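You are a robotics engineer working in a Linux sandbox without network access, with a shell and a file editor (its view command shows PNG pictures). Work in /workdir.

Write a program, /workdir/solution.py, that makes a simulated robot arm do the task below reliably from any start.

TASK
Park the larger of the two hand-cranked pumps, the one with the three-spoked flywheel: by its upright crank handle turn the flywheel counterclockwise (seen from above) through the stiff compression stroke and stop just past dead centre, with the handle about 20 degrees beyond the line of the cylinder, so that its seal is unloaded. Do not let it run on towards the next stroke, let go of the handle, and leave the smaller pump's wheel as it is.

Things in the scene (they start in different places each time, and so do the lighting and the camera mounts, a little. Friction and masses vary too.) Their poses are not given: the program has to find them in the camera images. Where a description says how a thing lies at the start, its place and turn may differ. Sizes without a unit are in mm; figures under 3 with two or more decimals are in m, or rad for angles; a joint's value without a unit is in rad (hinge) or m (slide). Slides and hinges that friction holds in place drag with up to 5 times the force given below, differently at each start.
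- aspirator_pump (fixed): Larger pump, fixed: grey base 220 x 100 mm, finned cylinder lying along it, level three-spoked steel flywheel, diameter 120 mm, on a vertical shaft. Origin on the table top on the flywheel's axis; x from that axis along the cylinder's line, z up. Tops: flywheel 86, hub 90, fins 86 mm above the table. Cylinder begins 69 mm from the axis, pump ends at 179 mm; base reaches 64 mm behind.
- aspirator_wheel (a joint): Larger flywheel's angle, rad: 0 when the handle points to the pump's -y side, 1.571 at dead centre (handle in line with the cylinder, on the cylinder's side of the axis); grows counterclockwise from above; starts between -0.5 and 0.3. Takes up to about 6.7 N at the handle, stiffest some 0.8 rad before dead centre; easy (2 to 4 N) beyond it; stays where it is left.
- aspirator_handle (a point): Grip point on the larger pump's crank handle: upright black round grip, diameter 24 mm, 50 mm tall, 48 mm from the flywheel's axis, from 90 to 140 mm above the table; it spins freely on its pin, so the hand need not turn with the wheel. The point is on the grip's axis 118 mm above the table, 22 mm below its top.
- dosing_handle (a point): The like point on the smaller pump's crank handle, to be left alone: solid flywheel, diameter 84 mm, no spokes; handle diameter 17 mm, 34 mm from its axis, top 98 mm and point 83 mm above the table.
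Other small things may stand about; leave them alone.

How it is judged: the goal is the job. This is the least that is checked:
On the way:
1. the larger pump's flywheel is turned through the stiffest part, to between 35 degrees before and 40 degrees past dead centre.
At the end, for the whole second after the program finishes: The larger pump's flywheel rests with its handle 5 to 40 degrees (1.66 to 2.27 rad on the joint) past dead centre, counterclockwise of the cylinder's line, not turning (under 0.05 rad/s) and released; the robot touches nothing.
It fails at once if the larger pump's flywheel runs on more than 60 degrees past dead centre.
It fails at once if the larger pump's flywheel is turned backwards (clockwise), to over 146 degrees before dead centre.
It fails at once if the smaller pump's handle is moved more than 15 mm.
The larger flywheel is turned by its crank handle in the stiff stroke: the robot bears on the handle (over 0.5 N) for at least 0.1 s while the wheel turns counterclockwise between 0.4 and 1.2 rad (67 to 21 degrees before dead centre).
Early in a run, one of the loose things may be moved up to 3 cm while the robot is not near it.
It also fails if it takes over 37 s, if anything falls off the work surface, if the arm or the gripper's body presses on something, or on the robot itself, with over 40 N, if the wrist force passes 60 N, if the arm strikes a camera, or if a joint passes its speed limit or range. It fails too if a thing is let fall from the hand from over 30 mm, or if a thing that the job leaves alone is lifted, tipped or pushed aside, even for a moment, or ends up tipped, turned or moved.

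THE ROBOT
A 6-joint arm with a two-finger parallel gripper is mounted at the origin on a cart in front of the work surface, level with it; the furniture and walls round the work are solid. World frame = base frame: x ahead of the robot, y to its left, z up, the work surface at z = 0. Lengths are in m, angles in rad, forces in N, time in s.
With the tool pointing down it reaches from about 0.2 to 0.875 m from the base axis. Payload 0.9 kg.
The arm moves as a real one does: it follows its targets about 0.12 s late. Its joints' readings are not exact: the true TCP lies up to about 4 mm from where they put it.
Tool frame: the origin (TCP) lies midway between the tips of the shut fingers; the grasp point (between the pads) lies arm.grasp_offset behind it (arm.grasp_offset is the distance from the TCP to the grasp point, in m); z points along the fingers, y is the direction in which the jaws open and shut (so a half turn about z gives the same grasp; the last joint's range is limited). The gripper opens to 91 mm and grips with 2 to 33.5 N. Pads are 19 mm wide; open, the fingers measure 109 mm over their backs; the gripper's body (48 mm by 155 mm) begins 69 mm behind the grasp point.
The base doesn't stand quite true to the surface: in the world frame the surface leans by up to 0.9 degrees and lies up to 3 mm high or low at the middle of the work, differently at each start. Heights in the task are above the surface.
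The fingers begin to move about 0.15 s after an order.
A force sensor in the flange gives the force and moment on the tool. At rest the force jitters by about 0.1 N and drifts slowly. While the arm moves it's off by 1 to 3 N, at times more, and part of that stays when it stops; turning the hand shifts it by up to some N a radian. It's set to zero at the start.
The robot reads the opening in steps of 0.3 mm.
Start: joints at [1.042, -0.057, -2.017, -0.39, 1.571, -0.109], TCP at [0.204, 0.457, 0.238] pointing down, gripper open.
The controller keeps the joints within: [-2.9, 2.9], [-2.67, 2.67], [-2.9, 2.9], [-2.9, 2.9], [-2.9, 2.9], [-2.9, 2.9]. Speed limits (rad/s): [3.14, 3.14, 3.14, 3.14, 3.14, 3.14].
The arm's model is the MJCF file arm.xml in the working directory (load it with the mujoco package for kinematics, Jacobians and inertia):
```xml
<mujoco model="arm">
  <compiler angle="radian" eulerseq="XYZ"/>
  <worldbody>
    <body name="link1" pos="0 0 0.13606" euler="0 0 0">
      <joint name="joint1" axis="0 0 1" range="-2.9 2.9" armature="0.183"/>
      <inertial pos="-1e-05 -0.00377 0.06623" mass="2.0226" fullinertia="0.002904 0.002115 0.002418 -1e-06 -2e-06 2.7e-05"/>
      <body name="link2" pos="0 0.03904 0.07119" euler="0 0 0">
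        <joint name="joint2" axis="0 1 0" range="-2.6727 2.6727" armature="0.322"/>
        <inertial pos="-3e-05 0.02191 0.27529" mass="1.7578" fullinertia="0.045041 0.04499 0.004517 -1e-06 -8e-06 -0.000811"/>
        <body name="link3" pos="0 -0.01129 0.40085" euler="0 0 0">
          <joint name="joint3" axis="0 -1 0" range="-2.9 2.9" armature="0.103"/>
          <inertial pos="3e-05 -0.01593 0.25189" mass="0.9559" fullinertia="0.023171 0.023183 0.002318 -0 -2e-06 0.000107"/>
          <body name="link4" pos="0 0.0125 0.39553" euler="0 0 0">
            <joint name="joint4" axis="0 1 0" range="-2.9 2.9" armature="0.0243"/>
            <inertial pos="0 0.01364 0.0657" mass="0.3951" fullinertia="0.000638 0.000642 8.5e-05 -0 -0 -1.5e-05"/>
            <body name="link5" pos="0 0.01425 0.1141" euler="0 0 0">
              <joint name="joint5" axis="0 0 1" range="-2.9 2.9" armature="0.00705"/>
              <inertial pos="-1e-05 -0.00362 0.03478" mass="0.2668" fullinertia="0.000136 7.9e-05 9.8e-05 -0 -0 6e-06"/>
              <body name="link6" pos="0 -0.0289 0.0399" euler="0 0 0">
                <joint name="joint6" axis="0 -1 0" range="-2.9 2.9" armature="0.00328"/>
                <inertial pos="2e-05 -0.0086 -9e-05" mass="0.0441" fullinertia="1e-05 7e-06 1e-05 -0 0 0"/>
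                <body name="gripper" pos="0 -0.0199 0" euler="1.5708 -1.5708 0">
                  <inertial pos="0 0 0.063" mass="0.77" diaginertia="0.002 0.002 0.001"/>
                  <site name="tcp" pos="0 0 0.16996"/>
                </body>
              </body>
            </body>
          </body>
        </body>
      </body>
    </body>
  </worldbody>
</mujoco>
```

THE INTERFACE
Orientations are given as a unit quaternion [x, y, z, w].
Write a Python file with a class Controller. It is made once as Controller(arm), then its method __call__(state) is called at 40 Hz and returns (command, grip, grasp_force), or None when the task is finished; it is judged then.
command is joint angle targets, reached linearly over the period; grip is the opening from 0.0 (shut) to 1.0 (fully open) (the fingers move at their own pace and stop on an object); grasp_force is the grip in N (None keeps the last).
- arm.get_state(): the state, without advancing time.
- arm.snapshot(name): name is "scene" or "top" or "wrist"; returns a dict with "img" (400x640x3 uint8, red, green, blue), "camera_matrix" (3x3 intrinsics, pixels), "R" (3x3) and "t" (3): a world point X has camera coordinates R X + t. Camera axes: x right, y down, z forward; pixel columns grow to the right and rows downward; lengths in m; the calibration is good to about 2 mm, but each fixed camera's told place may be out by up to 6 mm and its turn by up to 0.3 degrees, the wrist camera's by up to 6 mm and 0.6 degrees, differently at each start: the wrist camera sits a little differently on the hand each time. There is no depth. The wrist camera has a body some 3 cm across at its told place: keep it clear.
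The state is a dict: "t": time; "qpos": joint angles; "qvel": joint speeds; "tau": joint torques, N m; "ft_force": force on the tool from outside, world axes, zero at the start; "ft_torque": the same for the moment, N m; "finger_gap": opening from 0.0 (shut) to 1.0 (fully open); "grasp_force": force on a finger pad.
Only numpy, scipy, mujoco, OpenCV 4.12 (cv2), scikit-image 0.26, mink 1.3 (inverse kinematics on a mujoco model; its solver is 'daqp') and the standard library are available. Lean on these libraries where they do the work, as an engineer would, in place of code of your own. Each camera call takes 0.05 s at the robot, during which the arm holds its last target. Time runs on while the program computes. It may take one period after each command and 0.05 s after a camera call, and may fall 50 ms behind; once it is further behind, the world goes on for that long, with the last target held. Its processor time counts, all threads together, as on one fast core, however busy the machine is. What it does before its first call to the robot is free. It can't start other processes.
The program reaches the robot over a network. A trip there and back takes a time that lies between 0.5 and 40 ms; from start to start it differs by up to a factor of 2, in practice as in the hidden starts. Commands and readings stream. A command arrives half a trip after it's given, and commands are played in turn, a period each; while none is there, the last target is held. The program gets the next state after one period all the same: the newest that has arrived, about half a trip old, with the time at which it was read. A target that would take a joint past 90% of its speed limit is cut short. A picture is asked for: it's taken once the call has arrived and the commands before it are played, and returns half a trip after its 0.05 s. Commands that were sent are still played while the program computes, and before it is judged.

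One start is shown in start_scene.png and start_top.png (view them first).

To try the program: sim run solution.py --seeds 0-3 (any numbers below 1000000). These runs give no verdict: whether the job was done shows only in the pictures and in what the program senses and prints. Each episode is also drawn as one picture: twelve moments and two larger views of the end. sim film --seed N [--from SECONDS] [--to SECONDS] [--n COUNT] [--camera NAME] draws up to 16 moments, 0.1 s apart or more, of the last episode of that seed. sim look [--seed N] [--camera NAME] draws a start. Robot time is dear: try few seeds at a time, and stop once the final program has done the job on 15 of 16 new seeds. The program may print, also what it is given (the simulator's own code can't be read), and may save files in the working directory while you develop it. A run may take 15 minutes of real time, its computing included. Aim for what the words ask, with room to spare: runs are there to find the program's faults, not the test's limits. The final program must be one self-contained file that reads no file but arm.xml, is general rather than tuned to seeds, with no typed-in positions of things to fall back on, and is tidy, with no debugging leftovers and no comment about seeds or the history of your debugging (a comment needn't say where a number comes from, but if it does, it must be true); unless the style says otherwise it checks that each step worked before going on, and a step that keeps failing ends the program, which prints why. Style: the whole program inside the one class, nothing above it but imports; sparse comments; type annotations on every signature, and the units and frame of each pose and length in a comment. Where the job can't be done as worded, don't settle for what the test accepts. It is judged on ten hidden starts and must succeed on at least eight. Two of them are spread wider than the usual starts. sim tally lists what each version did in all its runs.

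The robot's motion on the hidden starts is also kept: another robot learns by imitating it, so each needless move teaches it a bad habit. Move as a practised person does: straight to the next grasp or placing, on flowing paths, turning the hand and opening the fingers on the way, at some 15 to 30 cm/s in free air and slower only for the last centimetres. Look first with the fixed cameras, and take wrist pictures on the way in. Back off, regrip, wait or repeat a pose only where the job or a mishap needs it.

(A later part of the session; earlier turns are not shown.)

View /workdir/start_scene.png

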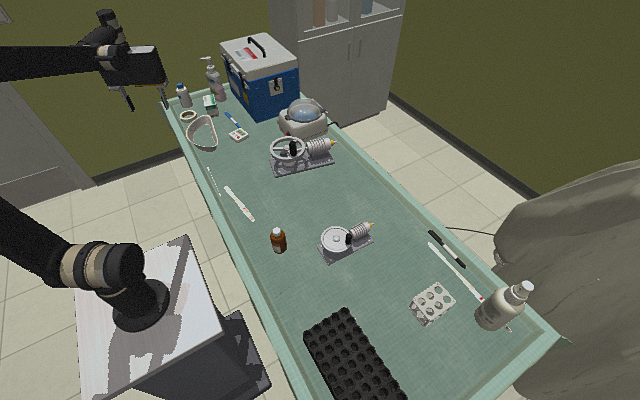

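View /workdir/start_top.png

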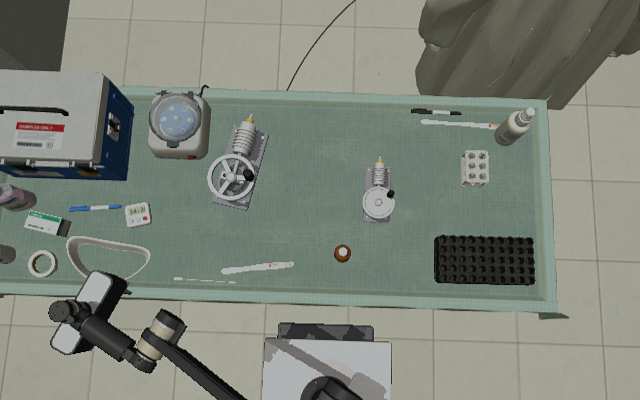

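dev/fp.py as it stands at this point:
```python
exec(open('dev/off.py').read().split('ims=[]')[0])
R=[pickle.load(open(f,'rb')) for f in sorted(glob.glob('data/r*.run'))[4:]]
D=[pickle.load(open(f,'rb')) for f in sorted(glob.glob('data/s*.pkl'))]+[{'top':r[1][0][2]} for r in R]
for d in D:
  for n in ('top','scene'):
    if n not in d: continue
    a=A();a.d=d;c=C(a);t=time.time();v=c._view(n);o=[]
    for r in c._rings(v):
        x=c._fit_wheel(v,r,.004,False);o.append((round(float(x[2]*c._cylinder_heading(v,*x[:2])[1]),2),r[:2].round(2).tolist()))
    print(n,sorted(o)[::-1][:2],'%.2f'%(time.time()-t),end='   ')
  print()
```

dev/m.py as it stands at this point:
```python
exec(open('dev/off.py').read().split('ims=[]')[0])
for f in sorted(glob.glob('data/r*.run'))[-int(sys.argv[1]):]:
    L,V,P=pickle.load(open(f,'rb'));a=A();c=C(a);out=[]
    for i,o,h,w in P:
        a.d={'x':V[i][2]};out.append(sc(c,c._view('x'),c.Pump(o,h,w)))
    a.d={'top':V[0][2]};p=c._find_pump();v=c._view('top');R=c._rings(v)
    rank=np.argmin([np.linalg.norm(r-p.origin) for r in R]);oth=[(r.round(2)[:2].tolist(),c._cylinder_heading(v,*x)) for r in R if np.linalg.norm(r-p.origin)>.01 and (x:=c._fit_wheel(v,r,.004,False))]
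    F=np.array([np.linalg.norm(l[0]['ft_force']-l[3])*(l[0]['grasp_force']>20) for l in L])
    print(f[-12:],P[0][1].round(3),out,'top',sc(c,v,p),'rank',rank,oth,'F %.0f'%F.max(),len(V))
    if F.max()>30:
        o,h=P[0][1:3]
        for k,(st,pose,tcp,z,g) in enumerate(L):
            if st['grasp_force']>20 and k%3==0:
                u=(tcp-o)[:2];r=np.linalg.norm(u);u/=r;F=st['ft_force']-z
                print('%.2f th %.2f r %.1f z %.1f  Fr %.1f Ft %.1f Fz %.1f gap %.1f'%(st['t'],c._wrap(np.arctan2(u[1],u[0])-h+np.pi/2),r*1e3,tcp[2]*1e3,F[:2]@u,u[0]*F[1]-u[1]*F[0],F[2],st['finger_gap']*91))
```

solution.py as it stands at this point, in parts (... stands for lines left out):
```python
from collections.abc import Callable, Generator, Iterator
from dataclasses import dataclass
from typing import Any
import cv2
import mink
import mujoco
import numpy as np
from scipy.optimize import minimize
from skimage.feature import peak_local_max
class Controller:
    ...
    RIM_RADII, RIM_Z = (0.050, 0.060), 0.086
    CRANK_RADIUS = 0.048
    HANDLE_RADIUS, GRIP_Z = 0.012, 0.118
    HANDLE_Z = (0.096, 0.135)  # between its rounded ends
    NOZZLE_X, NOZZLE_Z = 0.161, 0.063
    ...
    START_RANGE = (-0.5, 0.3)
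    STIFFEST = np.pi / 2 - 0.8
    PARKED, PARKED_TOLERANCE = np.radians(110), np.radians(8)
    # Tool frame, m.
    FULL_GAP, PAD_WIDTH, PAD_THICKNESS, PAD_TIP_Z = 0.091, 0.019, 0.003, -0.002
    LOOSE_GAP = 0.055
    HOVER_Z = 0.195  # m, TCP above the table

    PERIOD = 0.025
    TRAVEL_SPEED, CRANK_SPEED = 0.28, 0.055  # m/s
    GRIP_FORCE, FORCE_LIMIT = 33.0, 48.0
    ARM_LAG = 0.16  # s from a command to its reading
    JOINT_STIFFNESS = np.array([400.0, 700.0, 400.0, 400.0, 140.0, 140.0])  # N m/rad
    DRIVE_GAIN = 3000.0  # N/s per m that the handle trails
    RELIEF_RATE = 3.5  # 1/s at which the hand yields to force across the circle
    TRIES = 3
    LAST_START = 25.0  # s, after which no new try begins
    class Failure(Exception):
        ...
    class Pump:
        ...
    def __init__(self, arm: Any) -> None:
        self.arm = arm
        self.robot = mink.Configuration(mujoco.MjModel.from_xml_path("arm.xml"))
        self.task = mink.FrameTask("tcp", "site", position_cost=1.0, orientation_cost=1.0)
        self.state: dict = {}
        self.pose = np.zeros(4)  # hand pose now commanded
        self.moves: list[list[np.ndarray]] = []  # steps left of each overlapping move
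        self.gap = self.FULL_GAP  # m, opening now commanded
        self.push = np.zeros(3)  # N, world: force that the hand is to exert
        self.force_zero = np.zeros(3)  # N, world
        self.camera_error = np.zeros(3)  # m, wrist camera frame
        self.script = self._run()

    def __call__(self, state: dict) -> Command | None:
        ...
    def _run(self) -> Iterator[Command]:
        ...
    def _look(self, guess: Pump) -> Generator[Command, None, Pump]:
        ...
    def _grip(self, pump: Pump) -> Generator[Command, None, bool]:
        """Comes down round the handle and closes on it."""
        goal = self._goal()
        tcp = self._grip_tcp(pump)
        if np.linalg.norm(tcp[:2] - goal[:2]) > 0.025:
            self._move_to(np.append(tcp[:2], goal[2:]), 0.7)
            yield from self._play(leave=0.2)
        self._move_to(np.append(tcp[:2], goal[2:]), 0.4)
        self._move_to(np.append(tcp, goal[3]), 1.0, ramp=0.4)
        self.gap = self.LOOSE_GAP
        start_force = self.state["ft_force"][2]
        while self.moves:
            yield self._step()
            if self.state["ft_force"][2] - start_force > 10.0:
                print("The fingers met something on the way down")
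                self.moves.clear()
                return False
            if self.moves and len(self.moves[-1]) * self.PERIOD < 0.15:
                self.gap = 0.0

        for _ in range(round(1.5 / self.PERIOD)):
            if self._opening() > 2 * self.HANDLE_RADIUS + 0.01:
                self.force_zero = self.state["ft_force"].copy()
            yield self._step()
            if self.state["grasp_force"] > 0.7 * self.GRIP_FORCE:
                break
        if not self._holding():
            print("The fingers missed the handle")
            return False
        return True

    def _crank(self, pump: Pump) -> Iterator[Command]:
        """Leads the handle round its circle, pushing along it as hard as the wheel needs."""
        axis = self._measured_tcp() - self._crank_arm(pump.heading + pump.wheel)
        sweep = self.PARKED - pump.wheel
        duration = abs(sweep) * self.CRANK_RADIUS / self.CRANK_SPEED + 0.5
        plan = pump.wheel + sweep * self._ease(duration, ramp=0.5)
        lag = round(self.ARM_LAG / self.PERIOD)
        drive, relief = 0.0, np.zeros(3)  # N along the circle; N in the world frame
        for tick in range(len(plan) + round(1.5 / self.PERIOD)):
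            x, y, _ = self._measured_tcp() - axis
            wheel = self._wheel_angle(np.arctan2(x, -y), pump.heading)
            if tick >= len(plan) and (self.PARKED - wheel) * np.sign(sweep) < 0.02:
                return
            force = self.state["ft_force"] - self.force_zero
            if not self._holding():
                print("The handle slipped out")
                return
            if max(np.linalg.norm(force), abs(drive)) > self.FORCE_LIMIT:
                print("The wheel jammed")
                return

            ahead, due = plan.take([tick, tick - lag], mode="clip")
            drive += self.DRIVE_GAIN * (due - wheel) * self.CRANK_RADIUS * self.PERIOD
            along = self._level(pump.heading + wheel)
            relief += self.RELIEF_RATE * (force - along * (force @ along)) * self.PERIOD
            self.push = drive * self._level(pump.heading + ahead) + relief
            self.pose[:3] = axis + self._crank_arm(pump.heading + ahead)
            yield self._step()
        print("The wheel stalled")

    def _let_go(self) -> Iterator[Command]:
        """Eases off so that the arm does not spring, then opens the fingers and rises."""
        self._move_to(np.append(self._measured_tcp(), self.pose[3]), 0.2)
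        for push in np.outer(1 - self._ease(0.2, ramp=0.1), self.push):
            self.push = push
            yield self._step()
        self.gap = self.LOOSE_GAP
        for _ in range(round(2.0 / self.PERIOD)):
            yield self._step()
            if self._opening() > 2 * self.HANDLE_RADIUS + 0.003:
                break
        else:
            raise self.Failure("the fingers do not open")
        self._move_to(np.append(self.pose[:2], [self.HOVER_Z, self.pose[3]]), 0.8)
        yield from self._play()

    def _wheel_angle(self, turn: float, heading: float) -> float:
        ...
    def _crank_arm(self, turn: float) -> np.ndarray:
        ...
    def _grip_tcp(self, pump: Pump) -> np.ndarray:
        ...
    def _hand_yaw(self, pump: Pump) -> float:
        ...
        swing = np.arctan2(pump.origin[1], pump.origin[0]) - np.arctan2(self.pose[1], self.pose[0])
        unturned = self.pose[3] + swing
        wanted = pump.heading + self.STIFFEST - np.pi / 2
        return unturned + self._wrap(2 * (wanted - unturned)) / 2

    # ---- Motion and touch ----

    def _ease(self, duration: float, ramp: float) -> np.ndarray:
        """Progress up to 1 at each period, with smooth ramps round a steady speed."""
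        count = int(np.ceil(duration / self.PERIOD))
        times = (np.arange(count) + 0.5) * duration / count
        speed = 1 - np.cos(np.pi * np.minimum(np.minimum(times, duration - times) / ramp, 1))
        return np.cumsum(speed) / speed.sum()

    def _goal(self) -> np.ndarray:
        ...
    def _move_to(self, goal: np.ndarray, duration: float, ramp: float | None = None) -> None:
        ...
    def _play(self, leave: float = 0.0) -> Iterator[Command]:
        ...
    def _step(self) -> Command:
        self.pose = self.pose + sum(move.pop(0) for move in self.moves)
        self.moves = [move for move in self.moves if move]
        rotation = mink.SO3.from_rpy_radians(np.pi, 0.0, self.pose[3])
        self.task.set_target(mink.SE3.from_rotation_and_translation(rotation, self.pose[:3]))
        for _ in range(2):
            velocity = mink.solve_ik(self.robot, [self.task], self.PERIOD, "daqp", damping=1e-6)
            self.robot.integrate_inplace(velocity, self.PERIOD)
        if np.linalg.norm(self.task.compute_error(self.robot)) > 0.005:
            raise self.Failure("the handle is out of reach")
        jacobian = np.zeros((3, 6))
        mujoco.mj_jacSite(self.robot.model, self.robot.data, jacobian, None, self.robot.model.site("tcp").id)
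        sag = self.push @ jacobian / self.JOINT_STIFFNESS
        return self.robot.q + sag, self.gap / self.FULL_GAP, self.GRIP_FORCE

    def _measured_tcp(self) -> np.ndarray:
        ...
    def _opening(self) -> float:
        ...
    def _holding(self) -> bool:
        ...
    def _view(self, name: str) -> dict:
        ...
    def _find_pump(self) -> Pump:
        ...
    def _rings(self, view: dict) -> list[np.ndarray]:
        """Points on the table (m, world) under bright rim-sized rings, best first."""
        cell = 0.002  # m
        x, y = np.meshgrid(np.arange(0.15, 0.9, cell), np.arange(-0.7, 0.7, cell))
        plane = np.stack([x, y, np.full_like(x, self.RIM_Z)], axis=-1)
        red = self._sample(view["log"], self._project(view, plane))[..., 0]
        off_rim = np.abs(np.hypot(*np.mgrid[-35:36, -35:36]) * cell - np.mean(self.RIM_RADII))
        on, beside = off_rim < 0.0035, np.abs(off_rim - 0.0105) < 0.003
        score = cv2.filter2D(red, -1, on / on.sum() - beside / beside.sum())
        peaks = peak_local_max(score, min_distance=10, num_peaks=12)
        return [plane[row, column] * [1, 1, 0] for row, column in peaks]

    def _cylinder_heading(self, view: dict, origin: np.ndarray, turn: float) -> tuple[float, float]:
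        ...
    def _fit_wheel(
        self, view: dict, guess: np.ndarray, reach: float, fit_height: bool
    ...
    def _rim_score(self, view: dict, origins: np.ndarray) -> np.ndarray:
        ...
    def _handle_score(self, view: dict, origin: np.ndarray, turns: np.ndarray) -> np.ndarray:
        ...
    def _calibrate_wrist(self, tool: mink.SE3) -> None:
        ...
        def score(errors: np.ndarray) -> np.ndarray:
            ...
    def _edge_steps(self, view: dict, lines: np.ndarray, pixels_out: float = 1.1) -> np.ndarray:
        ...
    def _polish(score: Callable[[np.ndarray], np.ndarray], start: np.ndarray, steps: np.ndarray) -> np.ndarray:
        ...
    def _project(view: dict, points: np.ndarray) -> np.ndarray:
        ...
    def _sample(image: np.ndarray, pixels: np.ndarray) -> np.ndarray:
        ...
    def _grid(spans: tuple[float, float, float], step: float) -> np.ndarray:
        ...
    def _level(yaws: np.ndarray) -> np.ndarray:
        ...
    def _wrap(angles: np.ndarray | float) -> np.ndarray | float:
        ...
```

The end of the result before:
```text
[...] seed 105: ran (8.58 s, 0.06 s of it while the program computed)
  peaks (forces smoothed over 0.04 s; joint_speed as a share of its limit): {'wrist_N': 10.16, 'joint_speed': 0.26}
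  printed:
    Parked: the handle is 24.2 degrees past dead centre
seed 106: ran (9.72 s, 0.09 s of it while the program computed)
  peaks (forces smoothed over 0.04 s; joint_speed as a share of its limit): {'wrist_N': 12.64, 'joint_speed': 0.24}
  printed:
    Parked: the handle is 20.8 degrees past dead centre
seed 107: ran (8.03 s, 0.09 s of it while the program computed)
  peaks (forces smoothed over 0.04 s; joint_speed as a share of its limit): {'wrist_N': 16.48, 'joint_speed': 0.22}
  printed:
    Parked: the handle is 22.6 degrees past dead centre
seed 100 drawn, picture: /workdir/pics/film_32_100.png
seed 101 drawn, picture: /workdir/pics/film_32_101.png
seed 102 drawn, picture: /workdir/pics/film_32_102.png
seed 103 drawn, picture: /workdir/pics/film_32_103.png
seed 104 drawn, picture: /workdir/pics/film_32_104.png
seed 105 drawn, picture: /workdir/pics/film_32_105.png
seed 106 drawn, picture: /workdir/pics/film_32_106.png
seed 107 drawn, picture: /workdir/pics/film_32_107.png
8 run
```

```bash
cd /workdir; sim run solution.py --seeds 108-115 | grep -v drawn; python - <<'E'
import cv2,glob,numpy as np
ims=[]
for s in range(100,116):
    im=cv2.imread(sorted(glob.glob(f'pics/film_*_{s}.png'))[-1])[675:];ims.append(cv2.resize(im,(900,338),interpolation=cv2.INTER_AREA))
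for n,o in (('a',0),('b',8)): cv2.imwrite(f'pics/{n}.png',np.vstack([np.hstack(ims[i:i+2]) for i in range(o,o+8,2)]))
E
sim tally | tail -15
```

View /workdir/pics/a.png

View /workdir/pics/b.png

```text
seed 108: ran (8.37 s, 0.12 s of it while the program computed)
  peaks (forces smoothed over 0.04 s; joint_speed as a share of its limit): {'wrist_N': 19.3, 'joint_speed': 0.22}
  printed:
    Parked: the handle is 20.7 degrees past dead centre
seed 109: ran (9.07 s, 0.05 s of it while the program computed)
  peaks (forces smoothed over 0.04 s; joint_speed as a share of its limit): {'wrist_N': 15.11, 'joint_speed': 0.23}
  printed:
    Parked: the handle is 22.6 degrees past dead centre
seed 110: ran (9.15 s, 0.06 s of it while the program computed)
  peaks (forces smoothed over 0.04 s; joint_speed as a share of its limit): {'wrist_N': 26.06, 'joint_speed': 0.23}
  printed:
    Parked: the handle is 22.2 degrees past dead centre
seed 111: ran (1.71 s, 0.21 s of it while the program computed)
  peaks (forces smoothed over 0.04 s; joint_speed as a share of its limit): {'wrist_N': 0.01, 'joint_speed': 0.0}
  printed:
    Stopped: the top camera does not show the larger pump
seed 112: ran (8.38 s, 0.06 s of it while the program computed)
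  peaks (forces smoothed over 0.04 s; joint_speed as a share of its limit): {'wrist_N': 8.79, 'joint_speed': 0.23}
  printed:
    Parked: the handle is 26.1 degrees past dead centre
seed 113: ran (8.69 s, 0.12 s of it while the program computed)
  peaks (forces smoothed over 0.04 s; joint_speed as a share of its limit): {'wrist_N': 17.7, 'joint_speed': 0.2}
  printed:
    Parked: the handle is 20.7 degrees past dead centre
seed 114: ran (9.66 s, 0.1 s of it while the program computed)
  peaks (forces smoothed over 0.04 s; joint_speed as a share of its limit): {'wrist_N': 12.67, 'joint_speed': 0.26}
  printed:
    Parked: the handle is 21.5 degrees past dead centre
seed 115: ran (9.47 s, 0.11 s of it while the program computed)
  peaks (forces smoothed over 0.04 s; joint_speed as a share of its limit): {'wrist_N': 18.69, 'joint_speed': 0.22}
  printed:
    Parked: the handle is 20.6 degrees past dead centre
8 run
version 1, dev/cap.py: 8 runs, on seeds 0-7; peak wrist force 0 N, highest fall 0 mm, largest shift of a thing to be left alone 0 mm
version 2, dev/hover.py: 4 runs, on seeds 1-4; peak wrist force 2 N, highest fall 0 mm, largest shift of a thing to be left alone 0 mm
version 3, dev/w.py: 2 runs, on seeds 1-2; peak wrist force 40 N, highest fall 0 mm, largest shift of a thing to be left alone 0 mm
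version 4, dev/w.py: 2 runs, on seeds 1-2; peak wrist force 22 N, highest fall 0 mm, largest shift of a thing to be left alone 0 mm
version 5, dev/w.py: 6 runs, on seeds 10-15; peak wrist force 36 N, highest fall 0 mm, largest shift of a thing to be left alone 0 mm
version 6, dev/w.py: 1 runs, on seeds 14; peak wrist force 27 N, highest fall 0 mm, largest shift of a thing to be left alone 0 mm
version 7, dev/w.py: 1 runs, on seeds 2; peak wrist force 20 N, highest fall 0 mm, largest shift of a thing to be left alone 0 mm
version 8, solution.py as it stands: 16 runs, on seeds 100-115; peak wrist force 37 N, highest fall 0 mm, largest shift of a thing to be left alone 0 mm
Traceback (most recent call last):
  File "<stdin>", line 4, in <module>
IndexError: list index out of range
```

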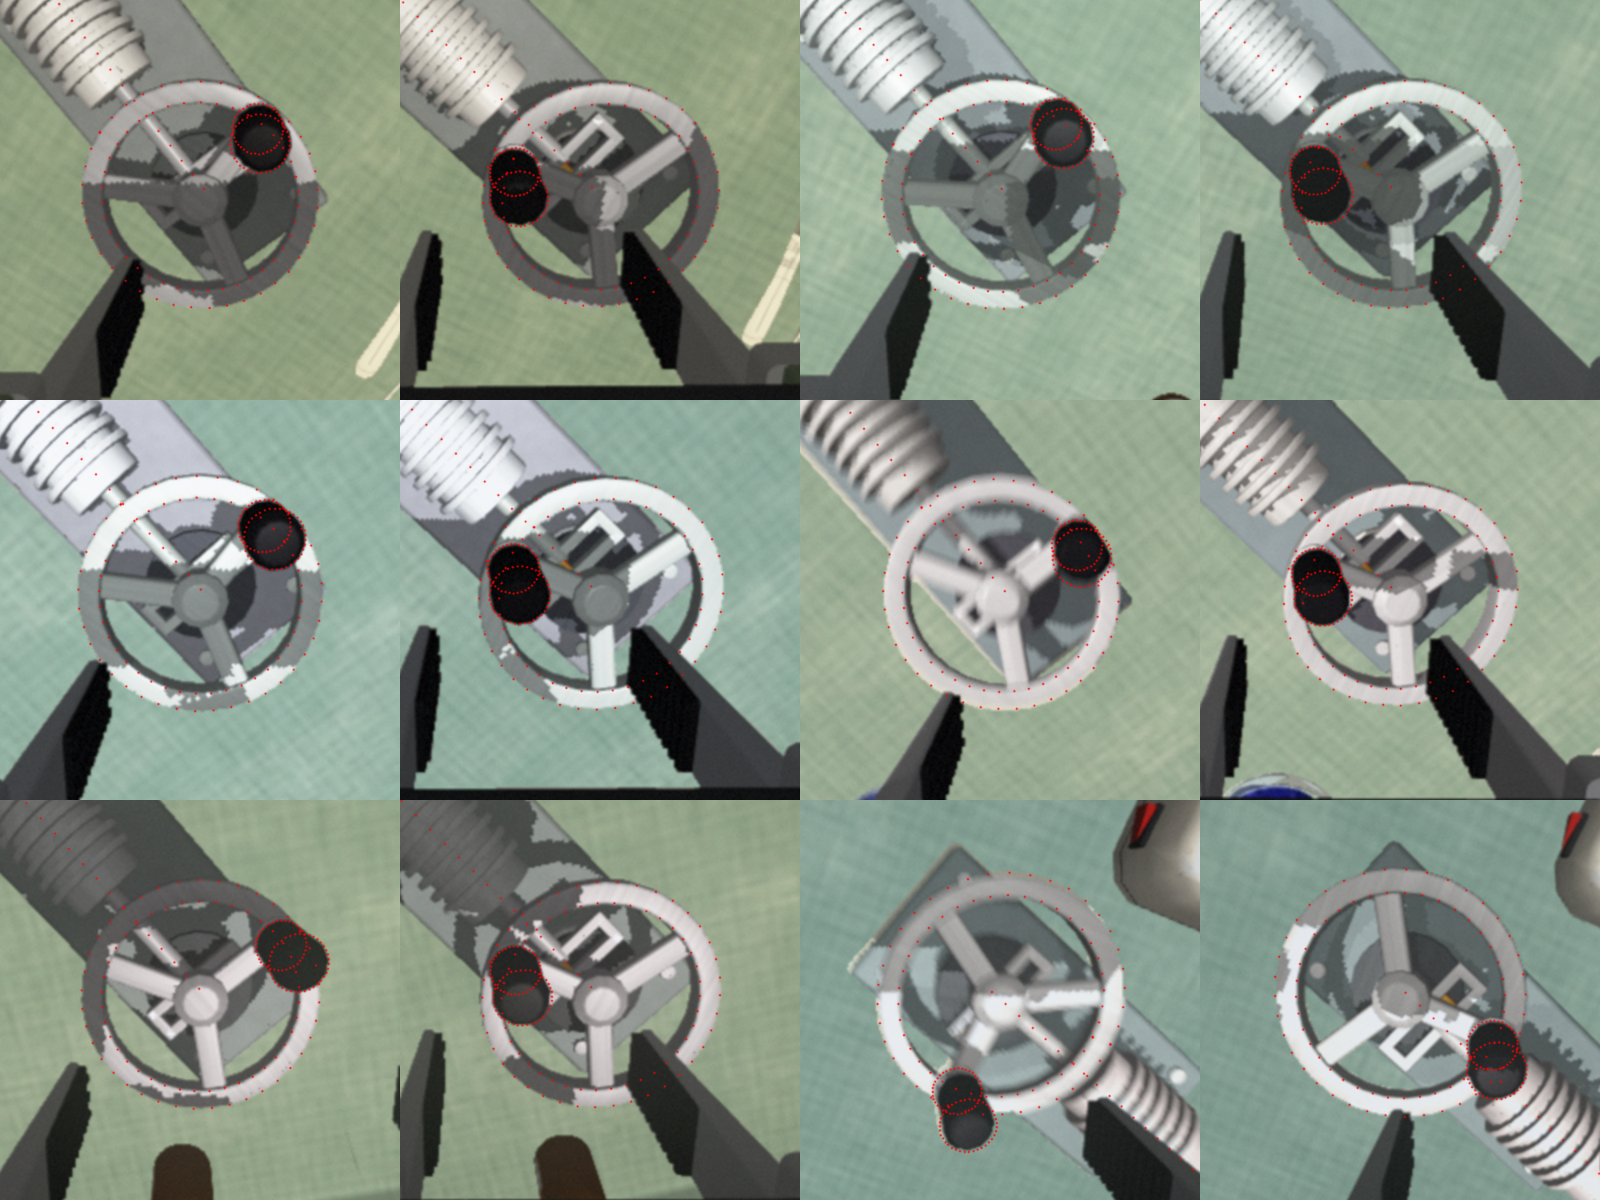

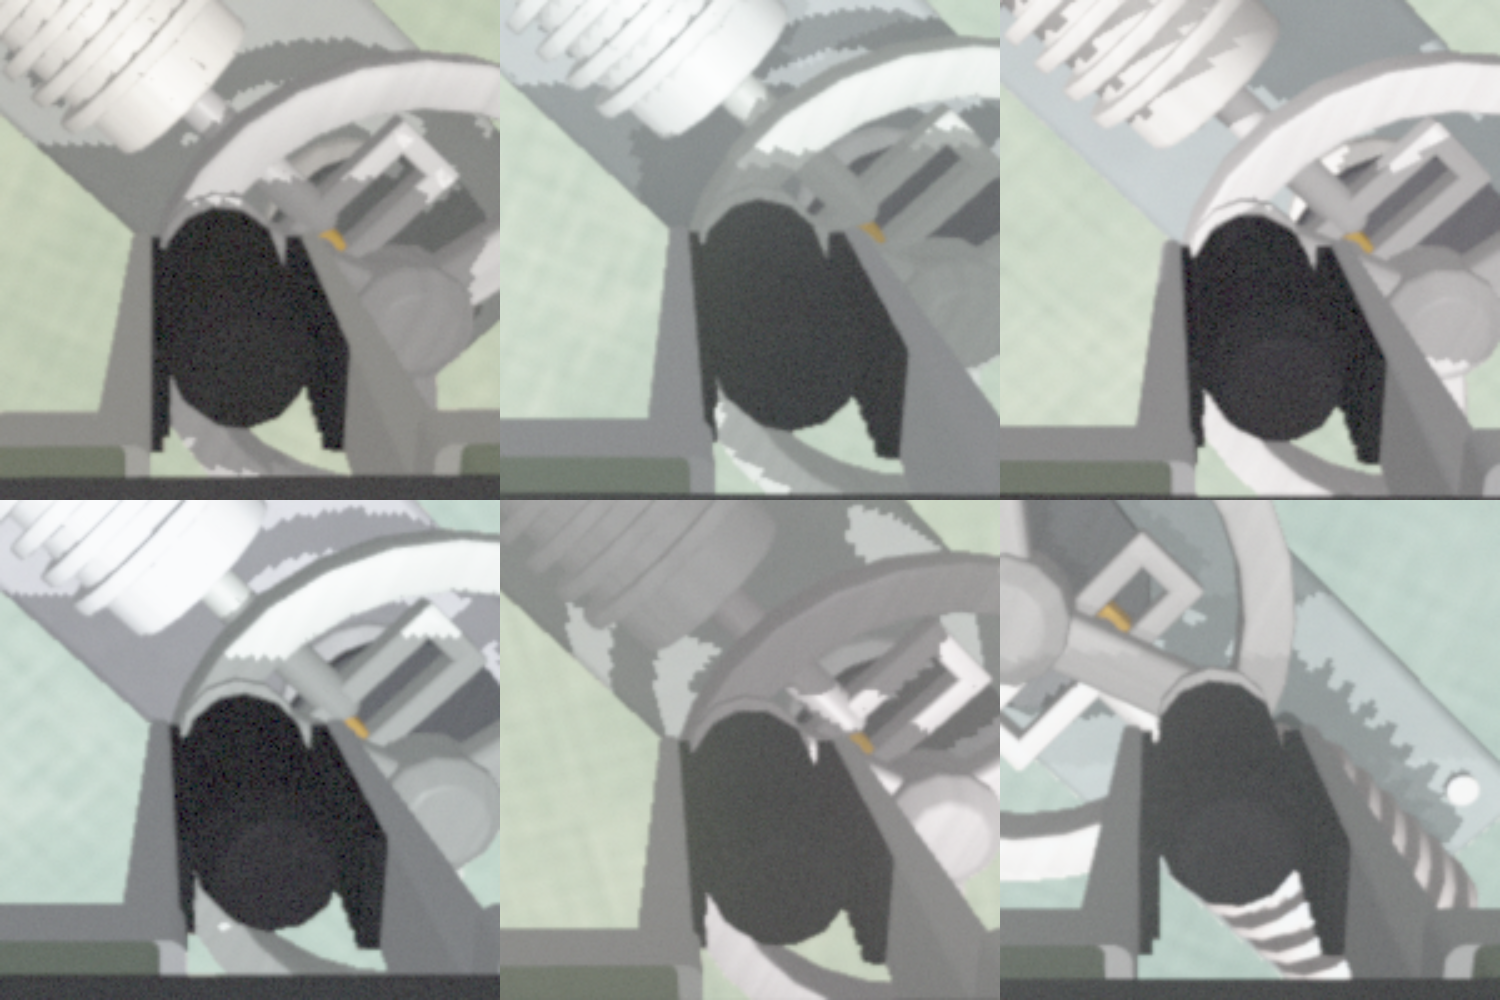

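```bash
cd /workdir; cat solution.py dev/wrap.txt > dev/w.py; sim run dev/w.py --seeds 111 | grep -v drawn; cat > dev/d.py <<'E'
exec(open('dev/off.py').read().split('ims=[]')[0])
L,V,P=pickle.load(open(sorted(glob.glob('data/r*.run'))[-1],'rb'))
pickle.dump({'top':V[0][2]},open('data/s_111.pkl','wb'))
a=A();a.d={'top':V[0][2]};c=C(a);v=c._view('top')
for r in c._rings(v):
    x=c._fit_wheel(v,r,.004,False);print(r,sc(c,v,c.Pump(x[0],0,x[1])),x[1],c._cylinder_heading(v,*x[:2]))
cv2.imwrite('pics/a.png',cv2.resize(v['img'][...,::-1],None,fx=2.2,fy=2.2,interpolation=cv2.INTER_CUBIC))
E
python dev/d.py; for s in 100 112; do sim run dev/w.py --seeds $s | grep look; python - <<'E'
exec(open('dev/off.py').read().split('ims=[]')[0])
L,V,P=pickle.load(open(sorted(glob.glob('data/r*.run'))[-1],'rb'));c=C(A());o,h=P[0][1:3]
for k,(st,pose,tcp,z,g) in enumerate(L):
    if tcp[2]<.112 and k%3==0:
        u=(tcp-o)[:2];r=np.linalg.norm(u);u/=r;F=st['ft_force']-z
        print('%.2f th %.2f r %.1f z %.1f  Fr %.1f Ft %.1f Fz %.1f gap %.1f'%(st['t'],c._wrap(np.arctan2(u[1],u[0])-h+np.pi/2),r*1e3,tcp[2]*1e3,F[:2]@u,u[0]*F[1]-u[1]*F[0],F[2],st['finger_gap']*91),st['qvel'][:3].round(2))
E
done
```

View /workdir/pics/a.png

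```text
seed 111: ran (1.61 s, 0.11 s of it while the program computed)
  peaks (forces smoothed over 0.04 s; joint_speed as a share of its limit): {'wrist_N': 0.01, 'joint_speed': 0.0}
  printed:
    Stopped: the top camera does not show the larger pump
1 run
[0.648 0.598 0.   ] 0.26 0.52 0.23340734641023486 (np.float64(-0.0862244081728492), np.float32(0.054243065))
[0.214 0.558 0.   ] 0.47 0.51 0.17340734641023436 (np.float64(0.8685453178050464), np.float32(0.08397091))
[0.61  0.594 0.   ] 0.33 0.30 0.08340734641023362 (np.float64(0.4306744477367936), np.float32(0.039259132))
[0.694 0.402 0.   ] 0.50 0.30 1.9434073464102486 (np.float64(2.4421084403144473), np.float32(0.16203712))
[0.444 0.316 0.   ] 0.28 0.44 0.7734073464102393 (np.float64(1.482622309826361), np.float32(0.07400459))
[0.454 0.292 0.   ] 0.26 0.14 3.0534073464102587 (np.float64(3.6924312021465684), np.float32(0.051109526))
[ 0.202 -0.07   0.   ] 0.29 0.39 -0.8465926535897741 (np.float64(-1.4665855597030857), np.float32(0.11232814))
[0.182 0.456 0.   ] 0.44 0.32 -0.7565926535897733 (np.float64(-1.2656542485451339), np.float32(0.11713674))
[0.266 0.654 0.   ] 0.39 0.26 0.15840734641023424 (np.float64(0.49267037847002165), np.float32(0.028333312))
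[0.202 0.082 0.   ] 0.28 0.28 -0.8765926535897743 (np.float64(-1.4406186606800786), np.float32(0.11199327))
[0.622 0.64  0.   ] 0.32 0.38 2.558407346410254 (np.float64(3.4167204915042055), np.float32(0.03368151))
[0.742 0.64  0.   ] 0.20 0.02 1.6134073464102467 (np.float64(1.279848253526813), np.float32(0.013871437))
    look t=2.16 [ 0.5574  0.1257 -0.0043] [ 9.3  5.9 -4.3] hd -0.70 wheel -0.329 (was -0.344) [-0.4  4.4 -0.2]
    look t=7.56 [ 0.5549  0.1264 -0.0049] [-2.4  0.7 -0.6] hd -0.70 wheel 1.906 (was -0.329) [-0.4  4.4 -0.2]
3.21 th -0.33 r 47.2 z 106.7  Fr -1.9 Ft -0.3 Fz 0.6 gap 55.1 [-0.    0.11 -0.06]
3.28 th -0.33 r 47.4 z 103.8  Fr 0.0 Ft 0.0 Fz 0.0 gap 55.1 [ 0.    0.04 -0.03]
3.36 th -0.33 r 47.4 z 103.0  Fr 0.0 Ft 0.0 Fz 0.0 gap 49.0 [-0.    0.01 -0.01]
3.43 th -0.33 r 47.4 z 102.8  Fr 0.0 Ft 0.0 Fz 0.0 gap 38.8 [ 0.  0. -0.]
3.51 th -0.35 r 48.7 z 102.2  Fr 24.8 Ft -9.9 Fz 25.4 gap 28.2 [ 0.03 -0.09 -0.07]
3.58 th -0.40 r 50.1 z 102.3  Fr 25.8 Ft -9.2 Fz 25.6 gap 23.4 [ 0.01 -0.04 -0.01]
3.66 th -0.40 r 50.2 z 102.5  Fr 13.7 Ft -4.0 Fz 11.1 gap 23.4 [ 0.01 -0.03 -0.05]
3.73 th -0.40 r 50.4 z 102.7  Fr 1.2 Ft -0.9 Fz -1.0 gap 23.4 [-0.   -0.01 -0.01]
3.81 th -0.40 r 50.5 z 102.7  Fr -1.6 Ft -2.6 Fz -2.5 gap 23.4 [-0.01 -0.   -0.  ]
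3.88 th -0.40 r 50.5 z 102.7  Fr -1.9 Ft -5.8 Fz -2.1 gap 23.4 [-0.01 -0.   -0.  ]
3.96 th -0.40 r 50.5 z 102.6  Fr -1.3 Ft -9.0 Fz -0.6 gap 23.4 [-0.02  0.    0.  ]
4.03 th -0.40 r 50.4 z 102.5  Fr 5.8 Ft -15.3 Fz 6.5 gap 23.4 [-0.03  0.01  0.02]
4.11 th -0.38 r 50.3 z 102.4  Fr 11.8 Ft -19.7 Fz 11.9 gap 23.4 [-0.06  0.03  0.05]
4.18 th -0.30 r 50.0 z 102.5  Fr 10.4 Ft -19.3 Fz 7.9 gap 23.4 [-0.09  0.06  0.08]
4.26 th -0.20 r 49.8 z 102.5  Fr 6.7 Ft -19.9 Fz 2.6 gap 23.4 [-0.1   0.07  0.1 ]
4.33 th -0.10 r 49.5 z 102.6  Fr 2.4 Ft -20.6 Fz -0.8 gap 23.4 [-0.09  0.08  0.11]
4.41 th -0.01 r 49.3 z 102.5  Fr 0.8 Ft -21.3 Fz -2.9 gap 23.4 [-0.07  0.1   0.12]
4.48 th 0.09 r 48.9 z 102.5  Fr -0.3 Ft -21.1 Fz -2.6 gap 23.4 [-0.06  0.1   0.13]
4.56 th 0.18 r 48.6 z 102.5  Fr -0.1 Ft -21.1 Fz -3.4 gap 23.4 [-0.04  0.1   0.14]
4.63 th 0.27 r 48.2 z 102.4  Fr 0.2 Ft -22.5 Fz -3.3 gap 23.4 [-0.03  0.11  0.15]
4.71 th 0.36 r 47.9 z 102.4  Fr 0.5 Ft -22.3 Fz -2.4 gap 23.4 [-0.02  0.11  0.15]
4.78 th 0.45 r 47.5 z 102.4  Fr -0.1 Ft -23.5 Fz -1.7 gap 23.4 [-0.01  0.12  0.15]
4.86 th 0.54 r 47.1 z 102.3  Fr 0.5 Ft -23.3 Fz -1.6 gap 23.4 [-0.01  0.11  0.16]
4.93 th 0.63 r 46.8 z 102.3  Fr 0.5 Ft -24.0 Fz -2.4 gap 23.4 [0.   0.11 0.16]
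5.01 th 0.72 r 46.4 z 102.2  Fr 0.3 Ft -24.2 Fz -2.9 gap 23.4 [0.01 0.12 0.16]
5.08 th 0.81 r 46.2 z 102.2  Fr -0.8 Ft -23.6 Fz -3.2 gap 23.4 [0.04 0.12 0.16]
5.16 th 0.90 r 45.8 z 102.1  Fr -0.8 Ft -23.3 Fz -1.9 gap 23.4 [0.01 0.11 0.16]
5.23 th 0.99 r 45.5 z 102.1  Fr 1.0 Ft -23.2 Fz -2.6 gap 23.4 [0.04 0.11 0.16]
5.31 th 1.08 r 45.1 z 102.1  Fr 2.8 Ft -23.3 Fz -3.4 gap 23.4 [0.05 0.11 0.15]
5.38 th 1.18 r 44.8 z 102.0  Fr 4.0 Ft -22.6 Fz -3.9 gap 23.4 [0.05 0.11 0.15]
5.46 th 1.27 r 44.5 z 102.0  Fr 4.6 Ft -22.0 Fz -4.0 gap 23.4 [0.06 0.1  0.14]
5.53 th 1.37 r 44.3 z 102.0  Fr 4.4 Ft -21.9 Fz -3.4 gap 23.4 [0.06 0.1  0.14]
5.61 th 1.47 r 44.1 z 101.9  Fr 5.6 Ft -21.9 Fz -3.0 gap 23.4 [0.07 0.09 0.13]
5.68 th 1.57 r 43.9 z 101.9  Fr 6.4 Ft -20.8 Fz -3.4 gap 23.4 [0.07 0.08 0.12]
5.76 th 1.66 r 43.8 z 101.9  Fr 5.6 Ft -20.4 Fz -3.7 gap 23.4 [0.07 0.07 0.1 ]
5.83 th 1.75 r 43.8 z 101.8  Fr 5.9 Ft -19.7 Fz -3.2 gap 23.4 [0.06 0.06 0.08]
5.91 th 1.82 r 43.8 z 101.8  Fr 5.2 Ft -19.1 Fz -3.6 gap 23.4 [0.05 0.04 0.06]
5.98 th 1.86 r 43.8 z 101.8  Fr 3.5 Ft -19.3 Fz -2.5 gap 23.4 [0.03 0.02 0.03]
6.06 th 1.89 r 43.8 z 101.8  Fr 2.9 Ft -19.1 Fz -1.6 gap 23.4 [0.02 0.01 0.02]
6.13 th 1.90 r 43.8 z 101.8  Fr 1.2 Ft -19.2 Fz -1.4 gap 23.4 [0.01 0.01 0.01]
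6.21 th 1.91 r 43.8 z 101.8  Fr 0.8 Ft -18.6 Fz -1.1 gap 23.4 [0.01 0.   0.01]
6.28 th 1.91 r 43.8 z 101.8  Fr 0.7 Ft -19.0 Fz -1.0 gap 23.4 [0.01 0.   0.  ]
6.36 th 1.92 r 43.8 z 101.8  Fr 0.5 Ft -19.0 Fz -0.9 gap 23.4 [0. 0. 0.]
6.43 th 1.92 r 43.8 z 101.8  Fr 0.1 Ft -18.7 Fz -0.8 gap 23.4 [-0.01 -0.   -0.  ]
6.51 th 1.91 r 44.0 z 101.7  Fr -5.1 Ft -9.3 Fz 4.0 gap 23.4 [-0.07 -0.   -0.01]
6.58 th 1.91 r 44.0 z 101.6  Fr -5.8 Ft -3.6 Fz 5.1 gap 23.4 [-0.   -0.01 -0.  ]
6.66 th 1.91 r 44.0 z 101.7  Fr -4.0 Ft -1.9 Fz 4.2 gap 23.4 [-0.02 -0.    0.  ]
6.73 th 1.90 r 44.4 z 101.8  Fr 0.1 Ft -0.2 Fz -0.0 gap 26.6 [-0.01 -0.01 -0.  ]
6.81 th 1.87 r 45.3 z 101.8  Fr -0.3 Ft -1.5 Fz -0.8 gap 35.9 [-0.01 -0.    0.  ]
6.88 th 1.87 r 45.4 z 101.8  Fr -0.6 Ft -0.1 Fz -0.3 gap 46.8 [-0.01 -0.    0.  ]
6.96 th 1.87 r 45.0 z 101.9  Fr 0.2 Ft 0.2 Fz -0.9 gap 53.2 [ 0.02 -0.03 -0.  ]
7.03 th 1.87 r 43.6 z 104.2  Fr 0.3 Ft -0.5 Fz -1.3 gap 54.8 [ 0.01 -0.12  0.04]
7.11 th 1.88 r 43.2 z 111.7  Fr 0.6 Ft -0.2 Fz -1.7 gap 54.8 [ 0.01 -0.22  0.12]
    look t=2.22 [ 0.4518  0.0877 -0.006 ] [ 3.  -7.8 -6. ] hd -0.28 wheel 0.062 (was 0.047) [ 3.5  0.1 -2.4]
    look t=7.00 [ 0.4504  0.0879 -0.0075] [-1.4  0.2 -1.5] hd -0.28 wheel 2.027 (was 0.062) [ 3.5  0.1 -2.4]
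3.20 th 0.08 r 48.2 z 110.9  Fr 2.2 Ft -1.4 Fz -0.4 gap 55.1 [ 0.    0.23 -0.11]
3.27 th 0.08 r 48.2 z 105.1  Fr 1.4 Ft -0.9 Fz -0.1 gap 55.1 [-0.    0.14 -0.06]
3.35 th 0.07 r 48.2 z 102.3  Fr 0.0 Ft 0.0 Fz 0.0 gap 55.1 [-0.    0.05 -0.03]
3.42 th 0.07 r 48.2 z 101.3  Fr 0.0 Ft 0.0 Fz 0.0 gap 49.0 [ 0.    0.01 -0.01]
3.50 th 0.07 r 48.1 z 101.1  Fr 0.0 Ft 0.0 Fz 0.0 gap 38.8 [-0.    0.   -0.01]
3.58 th 0.07 r 48.2 z 101.0  Fr -0.0 Ft 0.2 Fz -0.2 gap 27.9 [ 0.  0. -0.]
3.65 th 0.07 r 48.8 z 100.8  Fr 2.4 Ft -5.2 Fz 6.0 gap 23.4 [0.01 0.01 0.  ]
3.73 th 0.07 r 48.8 z 100.8  Fr 1.5 Ft -5.8 Fz 6.3 gap 23.4 [-0.01 -0.   -0.  ]
3.80 th 0.07 r 48.8 z 100.9  Fr 0.9 Ft -5.5 Fz 4.9 gap 23.4 [ 0. -0.  0.]
3.88 th 0.07 r 48.8 z 100.9  Fr 1.1 Ft -6.2 Fz 2.9 gap 23.4 [0.01 0.   0.01]
3.95 th 0.08 r 48.8 z 100.9  Fr 1.3 Ft -6.5 Fz 0.9 gap 23.4 [-0.    0.03  0.04]
4.03 th 0.11 r 48.8 z 100.9  Fr 1.1 Ft -6.6 Fz 0.0 gap 23.4 [-0.    0.07  0.07]
4.10 th 0.16 r 48.8 z 101.0  Fr 0.6 Ft -6.7 Fz -0.1 gap 23.4 [-0.01  0.09  0.1 ]
4.17 th 0.23 r 48.8 z 101.0  Fr -0.0 Ft -7.3 Fz 0.3 gap 23.4 [-0.    0.12  0.13]
4.25 th 0.31 r 48.8 z 101.0  Fr -1.0 Ft -7.1 Fz -0.3 gap 23.4 [-0.    0.12  0.14]
4.33 th 0.40 r 48.7 z 101.0  Fr -0.9 Ft -7.5 Fz -0.5 gap 23.4 [0.02 0.12 0.14]
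4.40 th 0.48 r 48.7 z 101.0  Fr -1.9 Ft -7.7 Fz -0.5 gap 23.4 [0.03 0.13 0.14]
4.47 th 0.56 r 48.6 z 101.1  Fr -2.5 Ft -8.5 Fz -1.4 gap 23.4 [0.04 0.12 0.14]
4.55 th 0.65 r 48.6 z 101.1  Fr -3.2 Ft -8.3 Fz 0.1 gap 23.4 [0.04 0.12 0.14]
4.62 th 0.73 r 48.5 z 101.1  Fr -3.2 Ft -8.3 Fz -0.0 gap 23.4 [0.05 0.11 0.13]
4.70 th 0.82 r 48.4 z 101.1  Fr -1.7 Ft -8.7 Fz -0.2 gap 23.4 [0.07 0.11 0.13]
4.78 th 0.91 r 48.3 z 101.1  Fr -0.8 Ft -7.6 Fz -0.5 gap 23.4 [0.07 0.1  0.12]
4.85 th 0.99 r 48.2 z 101.1  Fr -0.8 Ft -8.5 Fz -1.6 gap 23.4 [0.08 0.1  0.12]
4.92 th 1.08 r 48.1 z 101.1  Fr -0.4 Ft -8.1 Fz -2.3 gap 23.4 [0.09 0.09 0.11]
5.00 th 1.17 r 48.0 z 101.1  Fr 0.1 Ft -8.0 Fz -2.0 gap 23.4 [0.09 0.09 0.1 ]
5.08 th 1.26 r 47.9 z 101.1  Fr 0.5 Ft -7.1 Fz -0.7 gap 23.4 [0.09 0.08 0.09]
5.15 th 1.35 r 47.8 z 101.1  Fr 0.7 Ft -7.7 Fz -1.1 gap 23.4 [0.1  0.07 0.09]
5.22 th 1.44 r 47.7 z 101.1  Fr 1.1 Ft -7.4 Fz -2.6 gap 23.4 [0.1  0.06 0.08]
5.30 th 1.53 r 47.7 z 101.1  Fr 1.3 Ft -6.0 Fz -2.7 gap 23.4 [0.11 0.06 0.07]
5.38 th 1.63 r 47.6 z 101.0  Fr 1.0 Ft -5.8 Fz -2.6 gap 23.4 [0.11 0.04 0.06]
5.45 th 1.72 r 47.6 z 101.0  Fr 0.5 Ft -4.7 Fz -0.8 gap 23.4 [0.1  0.03 0.04]
5.53 th 1.81 r 47.5 z 100.9  Fr 0.7 Ft -4.4 Fz -0.4 gap 23.4 [0.1  0.02 0.03]
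5.60 th 1.89 r 47.5 z 100.9  Fr 0.1 Ft -3.5 Fz 0.2 gap 23.4 [0.08 0.02 0.02]
5.67 th 1.96 r 47.5 z 100.9  Fr -0.9 Ft -3.6 Fz 1.0 gap 23.4 [0.06 0.   0.01]
5.75 th 1.99 r 47.5 z 100.8  Fr -1.3 Ft -3.0 Fz 1.3 gap 23.4 [0.03 0.   0.01]
5.83 th 2.00 r 47.5 z 100.9  Fr -1.3 Ft -3.1 Fz 1.2 gap 23.4 [0. 0. 0.]
5.90 th 2.00 r 47.5 z 100.8  Fr -1.5 Ft -3.4 Fz 1.4 gap 23.4 [ 0.01 -0.    0.  ]
5.97 th 2.00 r 47.5 z 100.9  Fr -1.0 Ft -3.0 Fz 1.0 gap 23.4 [0.02 0.   0.  ]
6.05 th 2.00 r 47.5 z 100.9  Fr -0.9 Ft -3.2 Fz 0.9 gap 23.4 [0.01 0.   0.  ]
6.12 th 2.00 r 47.5 z 100.8  Fr -1.3 Ft -2.9 Fz 1.3 gap 23.4 [0. 0. 0.]
6.20 th 2.05 r 47.6 z 100.6  Fr -0.2 Ft 0.4 Fz -0.6 gap 29.5 [0.03 0.   0.  ]
6.28 th 2.07 r 47.6 z 100.6  Fr 0.2 Ft 0.4 Fz -0.7 gap 39.4 [0.02 0.   0.  ]
6.35 th 2.07 r 47.4 z 100.5  Fr -0.0 Ft -0.1 Fz -0.1 gap 50.0 [-0.01  0.    0.  ]
6.42 th 2.05 r 46.7 z 100.9  Fr -0.8 Ft 0.8 Fz -1.4 gap 53.8 [-0.02 -0.07  0.03]
6.50 th 2.01 r 46.4 z 105.3  Fr -0.5 Ft 0.0 Fz -2.6 gap 54.8 [ 0.   -0.2   0.09]
```

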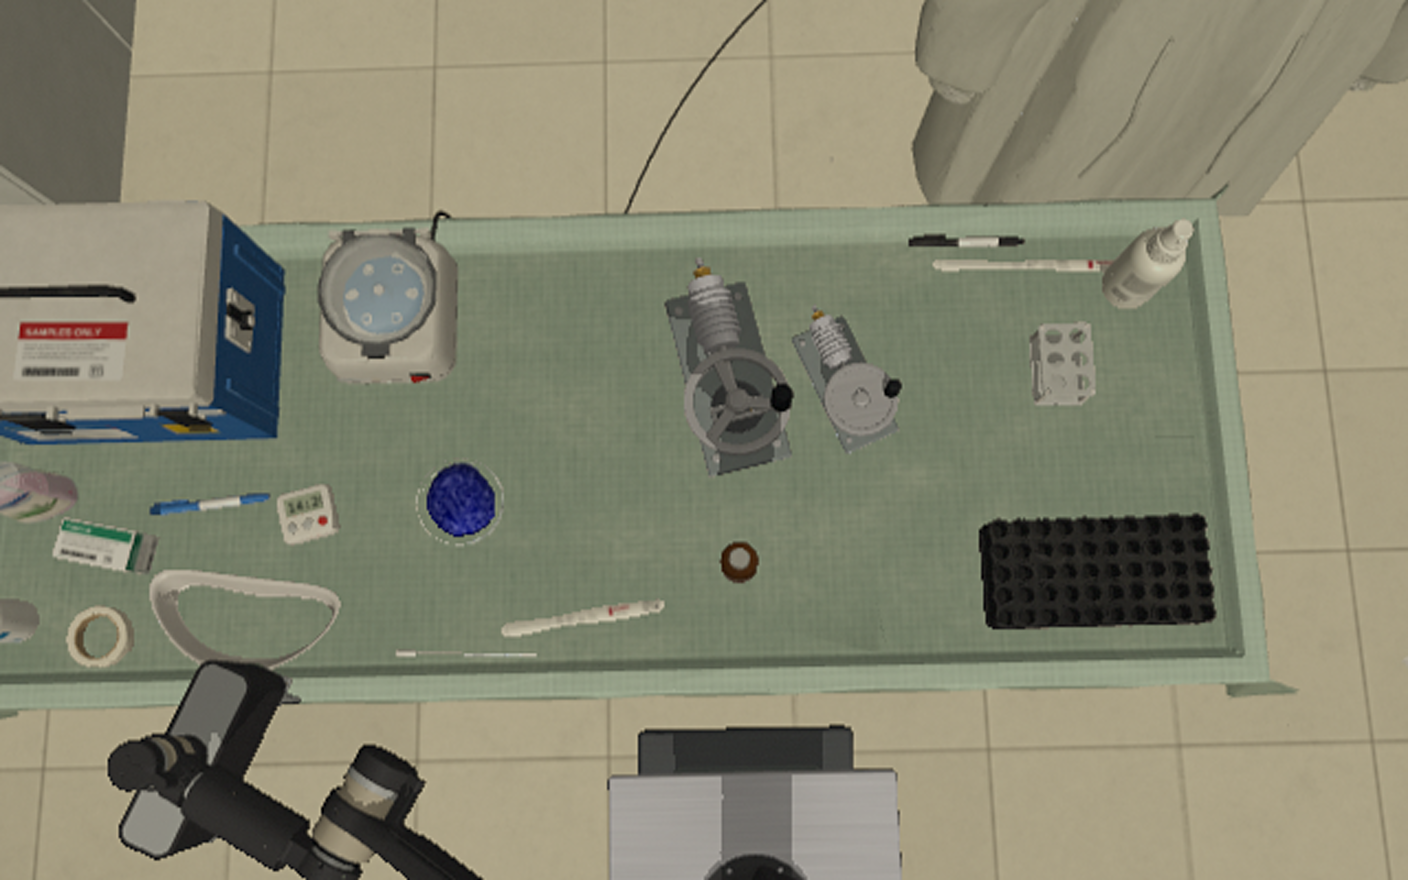

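```bash
cd /workdir; python - <<'E'
s=open('solution.py').read()
a=s.index('        red = self._sample');b=s.index('        peaks = peak_local_max')
s=s[:a]+'''        flat = self._sample(view["log"], self._project(view, plane))
        slope = cv2.Scharr(flat, -1, 1, 0, scale=1 / 32) + 1j * cv2.Scharr(flat, -1, 0, 1, scale=1 / 32)
        # Doubled angles count a rim in shadow like a lit one.
        edges = (slope**2).sum(axis=-1)
        edges /= np.abs(edges) + 0.01
        row, column = np.mgrid[-33:34, -33:34]
        on_rim = sum(np.abs(np.hypot(row, column) * cell - radius) < cell for radius in self.RIM_RADII)
        ring = on_rim * np.exp(2j * np.arctan2(row, column))
        score = cv2.filter2D(edges.real, -1, ring.real) + cv2.filter2D(edges.imag, -1, ring.imag)
'''+s[b:]
s=s.replace("under bright rim-sized rings","under rim-sized rings").replace("num_peaks=12","num_peaks=8")
s=s.replace("for row, column in peaks]","for row, column in peaks]")
s=s.replace('''    def _ease(self, duration: float, ramp: float) -> np.ndarray:''','''    def _ease(self, duration: float, ramp: float, end_ramp: float | None = None) -> np.ndarray:''')
s=s.replace('''        speed = 1 - np.cos(np.pi * np.minimum(np.minimum(times, duration - times) / ramp, 1))
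''','''        phase = np.minimum(times / ramp, (duration - times) / (end_ramp or ramp))
        speed = 1 - np.cos(np.pi * np.minimum(phase, 1))
''')
s=s.replace("self.CRANK_SPEED + 0.5\n","self.CRANK_SPEED + 0.7\n").replace("self._ease(duration, ramp=0.5)","self._ease(duration, ramp=0.3, end_ramp=1.1)")
s=s.replace('''            if self.state["grasp_force"] > 0.7 * self.GRIP_FORCE:
                break
''','''            if self.state["grasp_force"] > 0.3 * self.TOUCH_FORCE:
                self.squeeze += 60.0 * self.PERIOD
                if self._opening() < 2 * self.HANDLE_RADIUS + 0.0005 or self.squeeze >= self.GRIP_FORCE:
                    break
        self.squeeze = self.GRIP_FORCE
''')
s=s.replace('''        self.gap = self.LOOSE_GAP
        start_force''','''        self.gap, self.squeeze = self.LOOSE_GAP, self.TOUCH_FORCE
        start_force''').replace("closes on it.","closes on it, gently until both pads bear.")
s=s.replace("GRIP_FORCE, FORCE_LIMIT = 33.0, 48.0","TOUCH_FORCE, GRIP_FORCE, FORCE_LIMIT = 12.0, 33.0, 48.0").replace("self.FULL_GAP, self.GRIP_FORCE","self.FULL_GAP, self.squeeze")
s=s.replace("        self.push = np.zeros(3)","        self.squeeze = self.TOUCH_FORCE  # N, grip now commanded\n        self.push = np.zeros(3)")
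open('solution.py','w').write(s)
E
seq 200 239 | xargs -P4 -I{} sim look --seed {} --camera top | tail -2; ls pics | grep look | head -5
cat > dev/fp.py <<'E'
exec(open('dev/off.py').read().split('ims=[]')[0])
R=[pickle.load(open(f,'rb')) for f in sorted(glob.glob('data/r*.run'))[4:]]
D=[pickle.load(open(f,'rb'))['top'] for f in sorted(glob.glob('data/s*.pkl'))]+[r[1][0][2] for r in R]
D+=[dict(D[0],img=cv2.imread(f)[...,::-1].copy(),f=f) for f in sorted(glob.glob('pics/look*2[0-9][0-9]*.png'))]
for d in D:
    a=A();a.d={'top':d};c=C(a);t=time.time();v=c._view('top');o=[]
    for k,r in enumerate(c._rings(v)):
        x=c._fit_wheel(v,r,.004,False);h,b=c._cylinder_heading(v,*x[:2]);o.append((round(float(x[2]*b),2),round(float(x[2]),2),k,r[:2].round(2).tolist(),round(float(c._wrap(h)),2),round(float(x[1]-h),2)))
    o=sorted(o)[::-1];print(d.get('f',''),o[0],o[1][:2],'%.2f'%(time.time()-t))
E
OMP_NUM_THREADS=1 python dev/fp.py
```

```text
picture: /workdir/pics/look_42.png
picture: /workdir/pics/look_43.png
look_1.png
look_10.png
look_11.png
look_12.png
look_13.png
 (0.32, 0.7, 0, [0.49, 0.06], -0.58, 0.02) (0.05, 0.34) 0.29
 (0.22, 0.71, 0, [0.54, -0.17], -0.39, -0.4) (0.04, 0.34) 0.27
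 (0.28, 0.75, 0, [0.46, -0.15], 0.72, -0.48) (0.04, 0.37) 0.26
 (0.35, 0.72, 0, [0.51, 0.12], -0.79, 0.26) (0.04, 0.33) 0.25
 (0.46, 0.78, 0, [0.49, 0.15], -0.11, -0.08) (0.06, 0.41) 0.25
 (0.56, 0.82, 0, [0.43, -0.04], -0.37, 0.28) (0.07, 0.5) 0.25
 (0.35, 0.71, 0, [0.56, 0.09], -0.25, -0.39) (0.05, 0.39) 0.27
 (0.42, 0.78, 0, [0.54, 0.01], -0.23, -0.13) (0.06, 0.51) 0.24
 (0.15, 0.57, 1, [0.55, 0.0], 0.22, -0.33) (0.03, 0.3) 0.24
 (0.24, 0.56, 0, [0.49, 0.22], -0.31, 0.26) (0.04, 0.34) 0.24
 (0.28, 0.68, 0, [0.57, -0.1], -0.37, 0.28) (0.02, 0.17) 0.24
 (0.37, 0.8, 0, [0.58, -0.13], 0.05, 0.15) (0.05, 0.4) 0.23
 (0.31, 0.79, 0, [0.56, 0.13], 0.01, -0.04) (0.04, 0.36) 0.24
 (0.31, 0.7, 0, [0.47, -0.06], 0.54, -0.06) (0.04, 0.34) 0.23
 (0.38, 0.71, 0, [0.56, 0.27], -0.34, 0.26) (0.03, 0.23) 0.30
 (0.31, 0.7, 0, [0.47, -0.06], 0.54, -0.06) (0.04, 0.34) 0.25
 (0.32, 0.7, 0, [0.49, 0.06], -0.58, 0.02) (0.05, 0.34) 0.27
 (0.15, 0.57, 1, [0.55, 0.0], 0.22, -0.33) (0.03, 0.3) 0.23
 (0.3, 0.55, 0, [0.55, 0.12], -0.7, -0.34) (0.05, 0.25) 0.26
 (0.36, 0.72, 0, [0.45, 0.1], -0.28, 0.05) (0.06, 0.35) 0.24
```

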